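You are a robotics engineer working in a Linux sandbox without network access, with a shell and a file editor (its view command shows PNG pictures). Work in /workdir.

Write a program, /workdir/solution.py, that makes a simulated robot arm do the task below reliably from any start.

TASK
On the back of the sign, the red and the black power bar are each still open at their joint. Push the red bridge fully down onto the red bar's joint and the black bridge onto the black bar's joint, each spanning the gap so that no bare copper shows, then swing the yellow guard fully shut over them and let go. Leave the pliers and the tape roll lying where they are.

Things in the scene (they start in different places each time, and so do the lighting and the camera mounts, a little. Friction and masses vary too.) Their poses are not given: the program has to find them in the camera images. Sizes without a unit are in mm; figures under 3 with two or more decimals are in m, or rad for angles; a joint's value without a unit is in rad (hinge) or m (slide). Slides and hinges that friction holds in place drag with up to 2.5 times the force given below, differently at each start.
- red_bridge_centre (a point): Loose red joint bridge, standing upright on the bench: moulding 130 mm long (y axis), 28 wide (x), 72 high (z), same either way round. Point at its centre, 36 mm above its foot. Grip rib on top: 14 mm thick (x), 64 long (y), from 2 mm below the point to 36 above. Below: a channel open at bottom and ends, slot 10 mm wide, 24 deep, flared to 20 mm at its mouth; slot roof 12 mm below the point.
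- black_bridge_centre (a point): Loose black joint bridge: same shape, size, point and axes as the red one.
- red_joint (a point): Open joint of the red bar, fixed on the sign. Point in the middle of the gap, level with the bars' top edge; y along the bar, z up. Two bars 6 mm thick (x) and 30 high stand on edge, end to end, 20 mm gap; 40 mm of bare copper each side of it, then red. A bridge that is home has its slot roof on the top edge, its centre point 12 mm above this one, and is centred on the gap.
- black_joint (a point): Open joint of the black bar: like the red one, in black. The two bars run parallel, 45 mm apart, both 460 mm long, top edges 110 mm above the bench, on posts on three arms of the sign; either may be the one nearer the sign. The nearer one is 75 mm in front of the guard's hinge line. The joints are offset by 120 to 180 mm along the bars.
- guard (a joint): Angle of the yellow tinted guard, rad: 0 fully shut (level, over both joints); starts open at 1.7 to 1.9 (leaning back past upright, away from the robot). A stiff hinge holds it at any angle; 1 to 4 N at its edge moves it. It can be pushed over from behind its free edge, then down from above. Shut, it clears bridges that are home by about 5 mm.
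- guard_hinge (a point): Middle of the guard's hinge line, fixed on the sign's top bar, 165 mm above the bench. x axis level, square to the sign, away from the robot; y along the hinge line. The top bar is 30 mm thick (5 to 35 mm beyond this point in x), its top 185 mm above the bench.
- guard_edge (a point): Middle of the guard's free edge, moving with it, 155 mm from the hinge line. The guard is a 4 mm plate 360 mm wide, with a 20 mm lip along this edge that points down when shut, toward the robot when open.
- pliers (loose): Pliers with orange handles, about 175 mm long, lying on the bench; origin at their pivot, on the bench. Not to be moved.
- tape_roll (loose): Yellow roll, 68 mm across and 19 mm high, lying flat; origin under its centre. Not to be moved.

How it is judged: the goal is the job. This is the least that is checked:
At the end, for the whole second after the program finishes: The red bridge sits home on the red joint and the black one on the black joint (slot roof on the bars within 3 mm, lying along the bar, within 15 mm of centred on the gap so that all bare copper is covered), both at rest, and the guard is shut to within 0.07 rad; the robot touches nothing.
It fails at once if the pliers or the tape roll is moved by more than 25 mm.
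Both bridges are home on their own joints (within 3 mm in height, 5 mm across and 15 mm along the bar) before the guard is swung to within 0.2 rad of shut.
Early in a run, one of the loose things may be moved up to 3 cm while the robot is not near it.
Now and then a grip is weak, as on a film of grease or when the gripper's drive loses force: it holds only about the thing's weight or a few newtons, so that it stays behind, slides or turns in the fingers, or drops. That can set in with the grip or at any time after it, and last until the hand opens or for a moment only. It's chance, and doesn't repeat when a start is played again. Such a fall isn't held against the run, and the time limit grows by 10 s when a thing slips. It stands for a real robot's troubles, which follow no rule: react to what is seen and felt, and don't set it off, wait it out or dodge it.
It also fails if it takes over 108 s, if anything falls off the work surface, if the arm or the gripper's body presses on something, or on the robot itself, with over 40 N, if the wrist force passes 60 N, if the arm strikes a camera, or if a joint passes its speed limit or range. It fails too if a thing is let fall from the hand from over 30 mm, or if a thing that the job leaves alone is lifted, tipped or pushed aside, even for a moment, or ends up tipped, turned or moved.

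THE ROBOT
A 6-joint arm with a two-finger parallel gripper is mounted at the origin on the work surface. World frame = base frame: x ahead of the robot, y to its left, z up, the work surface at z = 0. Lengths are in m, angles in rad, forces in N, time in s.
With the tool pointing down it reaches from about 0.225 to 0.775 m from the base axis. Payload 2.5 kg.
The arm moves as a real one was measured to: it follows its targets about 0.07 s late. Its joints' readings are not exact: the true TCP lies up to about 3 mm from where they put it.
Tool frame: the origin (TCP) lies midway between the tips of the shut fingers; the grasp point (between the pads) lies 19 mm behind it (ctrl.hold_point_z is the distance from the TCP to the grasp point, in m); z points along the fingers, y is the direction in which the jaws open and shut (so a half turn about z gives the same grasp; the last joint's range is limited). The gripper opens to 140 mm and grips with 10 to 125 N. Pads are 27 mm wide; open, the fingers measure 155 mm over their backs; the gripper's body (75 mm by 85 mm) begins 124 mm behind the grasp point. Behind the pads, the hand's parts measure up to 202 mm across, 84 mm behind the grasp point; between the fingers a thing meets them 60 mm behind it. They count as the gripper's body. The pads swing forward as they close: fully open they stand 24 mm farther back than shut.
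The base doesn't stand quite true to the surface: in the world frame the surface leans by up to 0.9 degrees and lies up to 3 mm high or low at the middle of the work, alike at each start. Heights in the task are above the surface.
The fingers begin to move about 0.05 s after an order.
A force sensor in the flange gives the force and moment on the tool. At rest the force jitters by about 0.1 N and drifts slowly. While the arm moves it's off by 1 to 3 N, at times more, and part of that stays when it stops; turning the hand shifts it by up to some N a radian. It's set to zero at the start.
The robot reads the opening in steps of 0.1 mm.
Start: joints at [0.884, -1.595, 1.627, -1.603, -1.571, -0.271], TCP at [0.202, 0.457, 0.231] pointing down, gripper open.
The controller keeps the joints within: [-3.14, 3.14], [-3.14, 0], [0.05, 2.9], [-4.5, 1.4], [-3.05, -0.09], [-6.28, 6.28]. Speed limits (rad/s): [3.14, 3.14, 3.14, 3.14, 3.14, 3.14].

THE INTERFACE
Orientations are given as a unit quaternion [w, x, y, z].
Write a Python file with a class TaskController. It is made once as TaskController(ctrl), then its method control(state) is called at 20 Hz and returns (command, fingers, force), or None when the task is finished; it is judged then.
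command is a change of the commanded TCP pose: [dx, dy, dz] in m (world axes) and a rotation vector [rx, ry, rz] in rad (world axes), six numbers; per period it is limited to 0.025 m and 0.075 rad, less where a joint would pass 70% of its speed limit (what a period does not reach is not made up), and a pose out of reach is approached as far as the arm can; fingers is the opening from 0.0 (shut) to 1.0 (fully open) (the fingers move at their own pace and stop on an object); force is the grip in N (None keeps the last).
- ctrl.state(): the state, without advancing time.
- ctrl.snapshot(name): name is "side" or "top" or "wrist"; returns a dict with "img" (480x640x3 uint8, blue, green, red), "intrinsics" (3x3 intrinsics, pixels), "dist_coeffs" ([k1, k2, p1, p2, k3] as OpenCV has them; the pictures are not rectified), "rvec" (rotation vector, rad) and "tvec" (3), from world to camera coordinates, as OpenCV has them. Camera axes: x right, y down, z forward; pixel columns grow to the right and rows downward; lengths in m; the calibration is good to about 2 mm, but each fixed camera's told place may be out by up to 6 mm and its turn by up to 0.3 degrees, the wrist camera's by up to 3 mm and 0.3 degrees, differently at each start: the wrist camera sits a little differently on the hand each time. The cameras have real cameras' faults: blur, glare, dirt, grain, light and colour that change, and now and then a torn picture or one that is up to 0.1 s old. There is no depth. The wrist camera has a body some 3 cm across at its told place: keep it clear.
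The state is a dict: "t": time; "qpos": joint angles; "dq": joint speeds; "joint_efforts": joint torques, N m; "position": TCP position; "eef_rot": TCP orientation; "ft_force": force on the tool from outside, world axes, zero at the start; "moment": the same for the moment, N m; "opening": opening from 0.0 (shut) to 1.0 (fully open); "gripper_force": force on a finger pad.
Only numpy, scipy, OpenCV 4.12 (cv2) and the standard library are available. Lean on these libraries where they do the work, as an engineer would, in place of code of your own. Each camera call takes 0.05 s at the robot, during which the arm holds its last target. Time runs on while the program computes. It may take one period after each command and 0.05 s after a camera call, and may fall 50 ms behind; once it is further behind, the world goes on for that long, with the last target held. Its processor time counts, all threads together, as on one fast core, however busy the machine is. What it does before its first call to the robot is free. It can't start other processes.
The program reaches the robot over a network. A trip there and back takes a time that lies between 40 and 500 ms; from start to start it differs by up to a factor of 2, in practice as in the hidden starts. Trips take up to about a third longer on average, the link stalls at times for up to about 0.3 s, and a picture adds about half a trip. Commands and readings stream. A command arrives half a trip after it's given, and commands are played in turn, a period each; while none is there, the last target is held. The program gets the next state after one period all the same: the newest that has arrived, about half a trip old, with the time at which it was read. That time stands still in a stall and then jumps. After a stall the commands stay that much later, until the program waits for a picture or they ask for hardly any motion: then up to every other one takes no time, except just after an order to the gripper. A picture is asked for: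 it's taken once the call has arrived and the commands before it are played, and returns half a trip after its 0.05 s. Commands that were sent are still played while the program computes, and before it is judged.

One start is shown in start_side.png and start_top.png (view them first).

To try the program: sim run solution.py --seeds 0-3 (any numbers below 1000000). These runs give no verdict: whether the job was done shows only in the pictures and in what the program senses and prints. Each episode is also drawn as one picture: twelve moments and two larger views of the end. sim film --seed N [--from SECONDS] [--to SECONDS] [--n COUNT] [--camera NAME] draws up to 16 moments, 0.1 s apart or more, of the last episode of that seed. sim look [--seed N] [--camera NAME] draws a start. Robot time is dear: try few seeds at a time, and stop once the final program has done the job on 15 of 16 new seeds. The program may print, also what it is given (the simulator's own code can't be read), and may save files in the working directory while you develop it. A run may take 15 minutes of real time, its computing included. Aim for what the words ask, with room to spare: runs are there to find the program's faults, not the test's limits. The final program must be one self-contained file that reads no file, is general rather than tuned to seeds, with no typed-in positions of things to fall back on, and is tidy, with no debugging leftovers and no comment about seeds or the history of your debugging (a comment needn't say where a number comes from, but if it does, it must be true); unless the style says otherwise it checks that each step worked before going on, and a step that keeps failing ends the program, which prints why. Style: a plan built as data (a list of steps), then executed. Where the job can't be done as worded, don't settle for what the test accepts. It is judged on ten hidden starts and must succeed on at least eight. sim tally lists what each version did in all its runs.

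View /workdir/start_side.png

View /workdir/start_top.png

```bash
cd /workdir; ls -la; sim --help; sim run --help; sim look --help; sim film --help; nproc; python3 -c "import cv2,scipy,numpy;print(cv2.__version__,scipy.__version__,numpy.__version__)"
```

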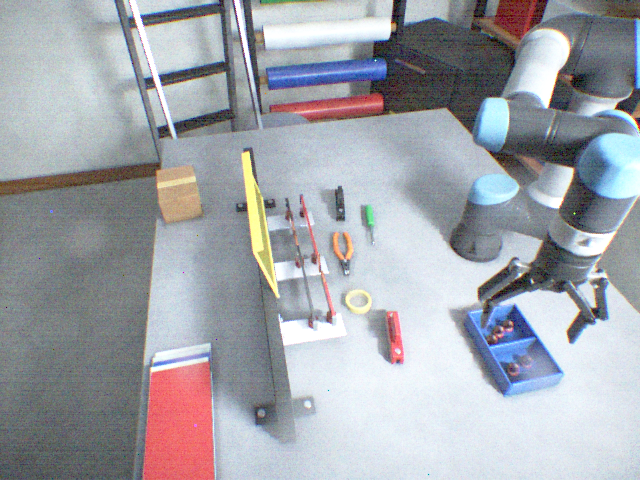

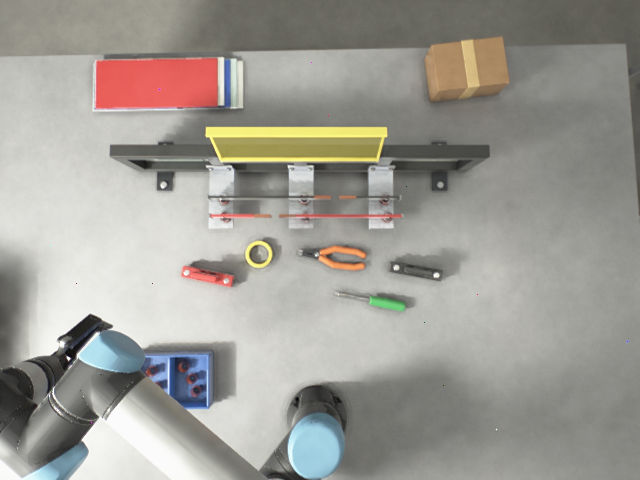

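```text
total 936
drwxr-xr-x  3 agent agent   4096 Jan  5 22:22 .
drwxr-xr-x 23 root  root    4096 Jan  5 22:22 ..
drwxr-xr-x  2 agent agent   4096 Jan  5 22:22 pics
-rw-r--r--  1 agent agent 585493 Jan  1  1970 start_side.png
-rw-r--r--  1 agent agent 357936 Jan  1  1970 start_top.png
usage: sim [-h] {run,look,film,tally} ...

positional arguments:
  {run,look,film,tally}

options:
  -h, --help            show this help message and exit
usage: sim run [-h] [--seeds SEEDS] [--film] program

positional arguments:
  program

options:
  -h, --help     show this help message and exit
  --seeds SEEDS
  --film
usage: sim look [-h] [--seed SEED] [--camera CAMERA]

options:
  -h, --help       show this help message and exit
  --seed SEED
  --camera CAMERA
usage: sim film [-h] [--seed SEED] [--from START] [--to STOP] [--n N]
                [--camera CAMERA]

options:
  -h, --help       show this help message and exit
  --seed SEED
  --from START
  --to STOP
  --n N
  --camera CAMERA
4
4.12.0 1.16.1 2.3.5
```

```bash
cd /workdir; for s in 1 2 3 4 5 6; do sim look --seed $s --camera top; done; sim look --seed 1 --camera wrist; sim look --seed 1 --camera side; ls -la pics; sim tally
```

```text
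picture: /workdir/pics/look_1.png
picture: /workdir/pics/look_2.png
picture: /workdir/pics/look_3.png
picture: /workdir/pics/look_4.png
picture: /workdir/pics/look_5.png
picture: /workdir/pics/look_6.png
picture: /workdir/pics/look_7.png
picture: /workdir/pics/look_8.png
total 3376
drwxr-xr-x 2 agent agent   4096 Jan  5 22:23 .
drwxr-xr-x 3 agent agent   4096 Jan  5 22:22 ..
-rw-r--r-- 1 agent agent 369621 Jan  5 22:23 look_1.png
-rw-r--r-- 1 agent agent 572174 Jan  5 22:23 look_2.png
-rw-r--r-- 1 agent agent 433726 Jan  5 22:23 look_3.png
-rw-r--r-- 1 agent agent 366103 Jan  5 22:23 look_4.png
-rw-r--r-- 1 agent agent 352881 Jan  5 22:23 look_5.png
-rw-r--r-- 1 agent agent 581408 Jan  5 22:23 look_6.png
-rw-r--r-- 1 agent agent 394498 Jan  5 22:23 look_7.png
-rw-r--r-- 1 agent agent 363260 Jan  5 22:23 look_8.png
no runs yet
```

```bash
cd /workdir; python3 -c "
import cv2,numpy as np
I=[cv2.imread(f'pics/look_{i}.png') for i in range(1,9)]
print(I[0].shape)
cv2.imwrite('m.png',np.vstack([np.hstack(I[0:3]),np.hstack(I[3:6])]))
cv2.imwrite('m2.png',np.hstack(I[6:8]))"
```

View /workdir/m.png

View /workdir/m2.png

```text
(480, 640, 3)
```

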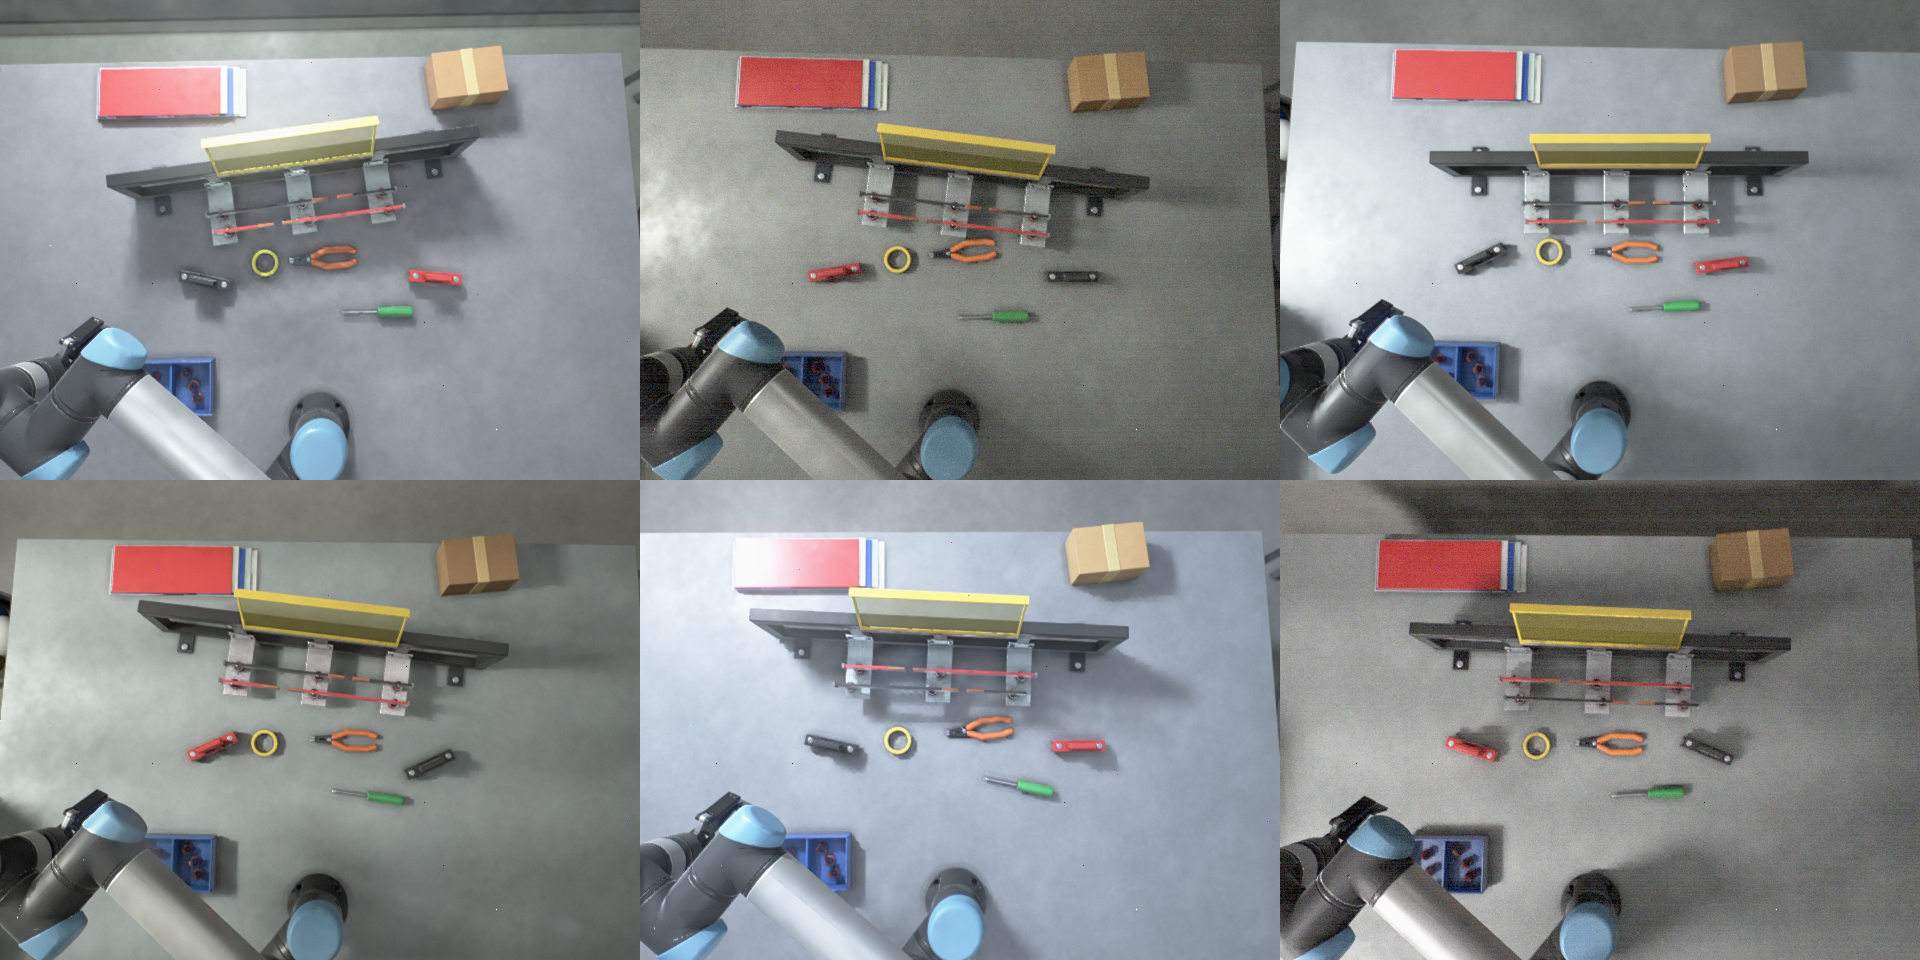

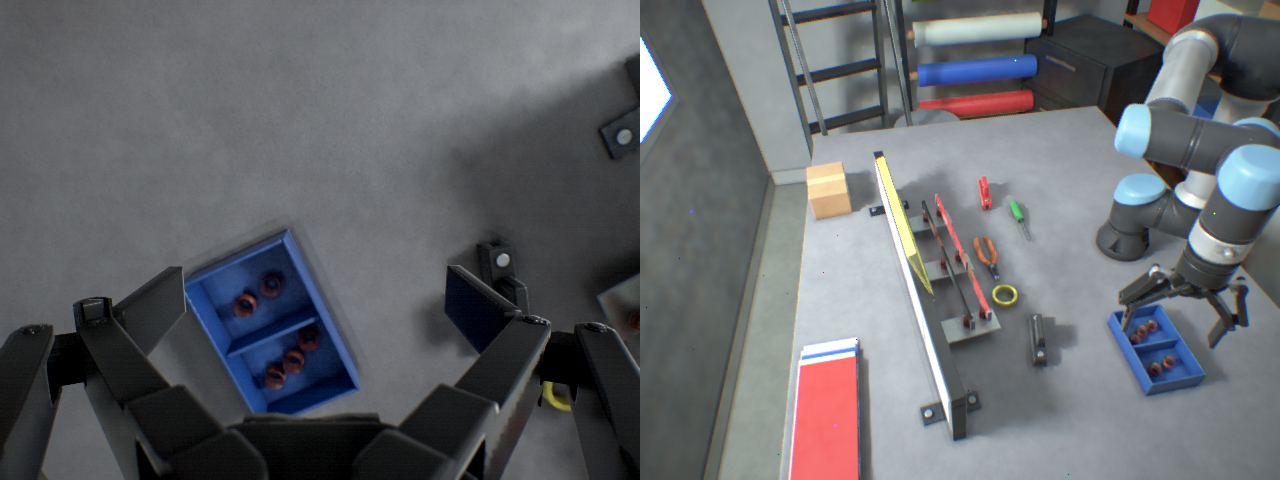

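```bash
cd /workdir; mkdir -p data; cat > p0.py <<'E'
import numpy as np, cv2, pickle, time
from scipy.spatial.transform import Rotation as Ro
np.set_printoptions(precision=4,suppress=True)
class TaskController:
    def __init__(s,c):
        s.c=c; print(c.hold_point_z,[a for a in dir(c) if a[0]!='_'])
    def control(s,st):
        print(st)
        R=Ro.from_quat(st['eef_rot'],scalar_first=True).as_matrix(); print(R)
        D={}
        for n in ['top','side','wrist']:
            d=s.c.snapshot(n); D[n]=d
            Rc=cv2.Rodrigues(np.array(d['rvec'],float))[0]; C=-Rc.T@np.array(d['tvec'])
            print(n,list(d),d['intrinsics'],d['dist_coeffs'],C,Rc.T,s.c.state()['t'])
        print(R.T@(C-st['position']),R.T@Rc.T)
        return None
E
time sim run p0.py --seeds 1
```

```text
seed 1: ran (2.27 s)
  peaks (forces smoothed over 0.04 s; joint_speed as a share of its limit): {'wrist_N': 0.03, 'joint_speed': 0.0}
  printed:
    0.0188 ['MotionError', 'hold_point_z', 'snapshot', 'state']
    {'t': 0.0, 'qpos': array([ 0.8837, -1.5945,  1.6272, -1.6035, -1.5708, -0.2713]), 'dq': array([-0.0002,  0.    , -0.001 ,  0.0002,  0.0012,  0.0009]), 'joint_efforts': array([  0.0808, -22.7616, -23.6424,  -2.6636,   0.0489,   0.0504]), 'position': array([0.202 , 0.4574, 0.2312]), 'eef_rot': array([0.    , 0.8378, 0.5459, 0.    ]), 'ft_force': array([0., 0., 0.]), 'moment': array([0.0101, 0.0067, 0.0038]), 'gripper_force': 0.0, 'opening': 0.9996}
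    [[ 0.4039  0.9148  0.    ]
     [ 0.9148 -0.4039  0.    ]
     [ 0.      0.     -1.    ]]
    top ['img', 'intrinsics', 'dist_coeffs', 'rvec', 'tvec'] [[489.59   0.   316.41]
     [  0.   489.59 217.19]
     [  0.     0.     1.  ]] [0. 0. 0. 0. 0.] [ 0.3604 -0.0031  1.2733] [[-0.0204 -0.993   0.1167]
     [-0.9998  0.0211  0.0048]
     [-0.0073 -0.1166 -0.9932]] 0.2167
    side ['img', 'intrinsics', 'dist_coeffs', 'rvec', 'tvec'] [[427.825   0.    318.41 ]
     [  0.    427.825 239.84 ]
     [  0.      0.      1.   ]] [0. 0. 0. 0. 0.] [0.6412 0.8146 0.9237] [[-0.9821  0.1427 -0.123 ]
     [ 0.1877  0.6845 -0.7044]
     [-0.0163 -0.7149 -0.699 ]] 0.5333
    wrist ['img', 'intrinsics', 'dist_coeffs', 'rvec', 'tvec'] [[390.64   0.   317.16]
     [  0.   390.09 239.82]
     [  0.     0.     1.  ]] [-0.0545  0.0637  0.0004  0.0006 -0.0215] [0.2277 0.5174 0.455 ] [[ 0.9151 -0.395  -0.0809]
     [-0.4032 -0.8967 -0.1827]
     [-0.0003  0.1998 -0.9798]] 0.8833
    [ 0.0653 -0.0006 -0.2238] [[ 0.0008 -0.9798 -0.1998]
     [ 1.      0.0009 -0.0002]
     [ 0.0003 -0.1998  0.9798]]
1 run

real	0m3.134s
user	0m0.026s
sys	0m0.000s
```

```bash
cd /workdir; cat > p1.py <<'E'
import numpy as np, cv2, pickle, time, glob
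from scipy.spatial.transform import Rotation as Ro
np.set_printoptions(precision=4,suppress=True)
class TaskController:
    def __init__(s,c):
        s.c=c; st=c.state(); s.p=np.array(st['position']); s.R=Ro.from_quat(st['eef_rot'],scalar_first=True); s.f=1.0
        s.g=s.run(); s.D=[]
    def move(s,p,R):
        p=np.array(p); d=p-s.p; r=(R*s.R.inv()).as_rotvec()
        n=int(max(np.linalg.norm(d)/0.012,np.linalg.norm(r)/0.04,10))
        u=np.linspace(0,1,n+1); u=u*u*(3-2*u)
        for k in np.diff(u): yield np.r_[d*k,r*k]
        s.p=p; s.R=R
        o=[]
        for i in range(10):
            yield np.zeros(6); o.append(round(1e3*np.linalg.norm(s.st['position']-p),1))
        print(s.st['t'],o,s.st['ft_force'],s.st['qpos'])
    def snap(s,n):
        d=s.c.snapshot(n); d['name']=n; d['st']=s.c.state(); s.D.append(d)
    def run(s):
        s.snap('top'); s.snap('top'); s.snap('side')
        R=Ro.from_matrix([[0,1,0],[1,0,0],[0,0,-1]])
        s.f=0.5
        for p in [(0.36,0.26,0.16),(0.46,0.04,0.22),(0.46,-0.11,0.22),(0.36,-0.30,0.18)]:
            yield from s.move(p,R); s.snap('wrist')
        s.f=0
        yield from s.move(p,R);yield from s.move(p,R); s.snap('wrist'); s.snap('side')
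        k=int(abs(s.D[0]['tvec'][0])*1e6)
        print('key',k)
        pickle.dump(s.D,open(f'data/p1_{k}.pkl','wb'))
    def control(s,st):
        s.st=st
        c=next(s.g,None)
        return None if c is None else (c,s.f,40)
E
time sim run p1.py --seeds 1-3; ls data
```

```text
seed 1: ran (11.81 s)
  peaks (forces smoothed over 0.04 s; joint_speed as a share of its limit): {'wrist_N': 3.46, 'joint_speed': 0.44}
  printed:
    2.425 [np.float64(26.6), np.float64(14.5), np.float64(8.0), np.float64(2.8), np.float64(1.0), np.float64(0.1), np.float64(0.1), np.float64(0.1), np.float64(0.0), np.float64(0.0)] [ 1.8612  2.8421 -0.6756] [ 0.3189 -1.7134  1.9185 -1.7758 -1.5708 -1.2518]
    4.2333 [np.float64(31.3), np.float64(20.0), np.float64(10.7), np.float64(5.2), np.float64(1.3), np.float64(0.1), np.float64(0.2), np.float64(0.1), np.float64(0.1), np.float64(0.0)] [ 1.5709  2.7866 -0.592 ] [-0.2078 -1.6876  1.7419 -1.625  -1.5708 -1.7785]
    5.7167 [np.float64(46.8), np.float64(30.5), np.float64(16.9), np.float64(7.0), np.float64(1.7), np.float64(0.2), np.float64(0.2), np.float64(0.2), np.float64(0.1), np.float64(0.0)] [ 1.7126  2.9815 -0.1308] [-0.5221 -1.6597  1.7171 -1.6281 -1.5708 -2.0928]
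    7.45 [np.float64(31.5), np.float64(23.2), np.float64(10.2), np.float64(3.1), np.float64(0.8), np.float64(0.2), np.float64(0.2), np.float64(0.1), np.float64(0.0), np.float64(0.0)] [1.98   2.4179 0.0787] [-0.9848 -1.6602  1.8202 -1.7307 -1.5708 -2.5555]
    8.775 [np.float64(0.0), np.float64(0.0), np.float64(0.0), np.float64(0.0), np.float64(0.0), np.float64(0.0), np.float64(0.0), np.float64(0.0), np.float64(0.0), np.float64(0.0)] [ 1.5847  2.4048 -0.0708] [-0.9847 -1.6602  1.8202 -1.7308 -1.5708 -2.5555]
    9.775 [np.float64(0.0), np.float64(0.0), np.float64(0.0), np.float64(0.0), np.float64(0.0), np.float64(0.0), np.float64(0.0), np.float64(0.0), np.float64(0.0), np.float64(0.0)] [1.6408 2.6023 0.3471] [-0.9847 -1.6602  1.8202 -1.7308 -1.5708 -2.5555]
    key 13481
seed 2: ran (11.43 s)
  peaks (forces smoothed over 0.04 s; joint_speed as a share of its limit): {'wrist_N': 2.66, 'joint_speed': 0.45}
  printed:
    2.3167 [np.float64(21.0), np.float64(13.0), np.float64(4.2), np.float64(1.0), np.float64(0.1), np.float64(0.1), np.float64(0.1), np.float64(0.1), np.float64(0.0), np.float64(0.0)] [-0.266   0.3405  0.1606] [ 0.3189 -1.7134  1.9185 -1.7758 -1.5708 -1.2519]
    4.0917 [np.float64(21.8), np.float64(12.1), np.float64(7.1), np.float64(1.3), np.float64(0.1), np.float64(0.2), np.float64(0.1), np.float64(0.1), np.float64(0.0), np.float64(0.0)] [0.268  1.103  0.7387] [-0.2077 -1.6877  1.7419 -1.625  -1.5708 -1.7785]
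    5.4833 [np.float64(33.0), np.float64(23.3), np.float64(7.0), np.float64(2.9), np.float64(0.3), np.float64(0.2), np.float64(0.2), np.float64(0.1), np.float64(0.0), np.float64(0.0)] [-0.3306  1.443   0.2925] [-0.522  -1.6598  1.7171 -1.6281 -1.5708 -2.0928]
    7.1583 [np.float64(27.2), np.float64(11.5), np.float64(4.7), np.float64(2.5), np.float64(0.1), np.float64(0.2), np.float64(0.1), np.float64(0.1), np.float64(0.0), np.float64(0.0)] [-0.048   1.1851  0.0986] [-0.9848 -1.6602  1.8202 -1.7308 -1.5708 -2.5555]
    8.4167 [np.float64(0.0), np.float64(0.0), np.float64(0.0), np.float64(0.0), np.float64(0.0), np.float64(0.0), np.float64(0.0), np.float64(0.0), np.float64(0.0), np.float64(0.0)] [0.1587 1.3064 0.1935] [-0.9847 -1.6602  1.8202 -1.7308 -1.5708 -2.5555]
    9.4333 [np.float64(0.0), np.float64(0.0), np.float64(0.0), np.float64(0.0), np.float64(0.0), np.float64(0.0), np.float64(0.0), np.float64(0.0), np.float64(0.0), np.float64(0.0)] [0.3338 1.7081 0.2881] [-0.9847 -1.6602  1.8202 -1.7308 -1.5708 -2.5555]
    key 18249
seed 3: ran (11.03 s)
  peaks (forces smoothed over 0.04 s; joint_speed as a share of its limit): {'wrist_N': 2.43, 'joint_speed': 0.45}
  printed:
    2.1583 [np.float64(14.5), np.float64(8.0), np.float64(2.8), np.float64(0.7), np.float64(0.1), np.float64(0.2), np.float64(0.1), np.float64(0.1), np.float64(0.0), np.float64(0.0)] [-0.9629  0.2052 -1.2865] [ 0.3189 -1.7134  1.9185 -1.7759 -1.5708 -1.2518]
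    3.9083 [np.float64(16.4), np.float64(9.4), np.float64(2.9), np.float64(0.3), np.float64(0.2), np.float64(0.2), np.float64(0.1), np.float64(0.0), np.float64(0.0), np.float64(0.0)] [-1.7679  0.6969 -1.5661] [-0.2077 -1.6877  1.7419 -1.625  -1.5708 -1.7785]
    5.25 [np.float64(25.6), np.float64(13.1), np.float64(5.8), np.float64(1.2), np.float64(0.2), np.float64(0.2), np.float64(0.2), np.float64(0.1), np.float64(0.0), np.float64(0.0)] [-1.0337  0.5862 -1.6125] [-0.522  -1.6598  1.7171 -1.6281 -1.5708 -2.0928]
    6.9 [np.float64(17.8), np.float64(8.9), np.float64(3.1), np.float64(0.5), np.float64(0.2), np.float64(0.2), np.float64(0.1), np.float64(0.1), np.float64(0.0), np.float64(0.0)] [-0.5668  0.7605 -0.2726] [-0.9848 -1.6602  1.8202 -1.7308 -1.5708 -2.5555]
    8.1583 [np.float64(0.0), np.float64(0.0), np.float64(0.0), np.float64(0.0), np.float64(0.0), np.float64(0.0), np.float64(0.0), np.float64(0.0), np.float64(0.0), np.float64(0.0)] [-0.6655  0.973  -0.3798] [-0.9847 -1.6602  1.8202 -1.7308 -1.5708 -2.5555]
    9.15 [np.float64(0.0), np.float64(0.0), np.float64(0.0), np.float64(0.0), np.float64(0.0), np.float64(0.0), np.float64(0.0), np.float64(0.0), np.float64(0.0), np.float64(0.0)] [-0.7866  0.7232 -0.0693] [-0.9847 -1.6602  1.8202 -1.7308 -1.5708 -2.5555]
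    key 5588
seed 1 drawn, picture: /workdir/pics/film_4_1.png
seed 2 drawn, picture: /workdir/pics/film_4_2.png
seed 3 drawn, picture: /workdir/pics/film_4_3.png
3 run
p1_13481.pkl
p1_18249.pkl
p1_5588.pkl

real	0m14.975s
user	0m0.026s
sys	0m0.014s
```

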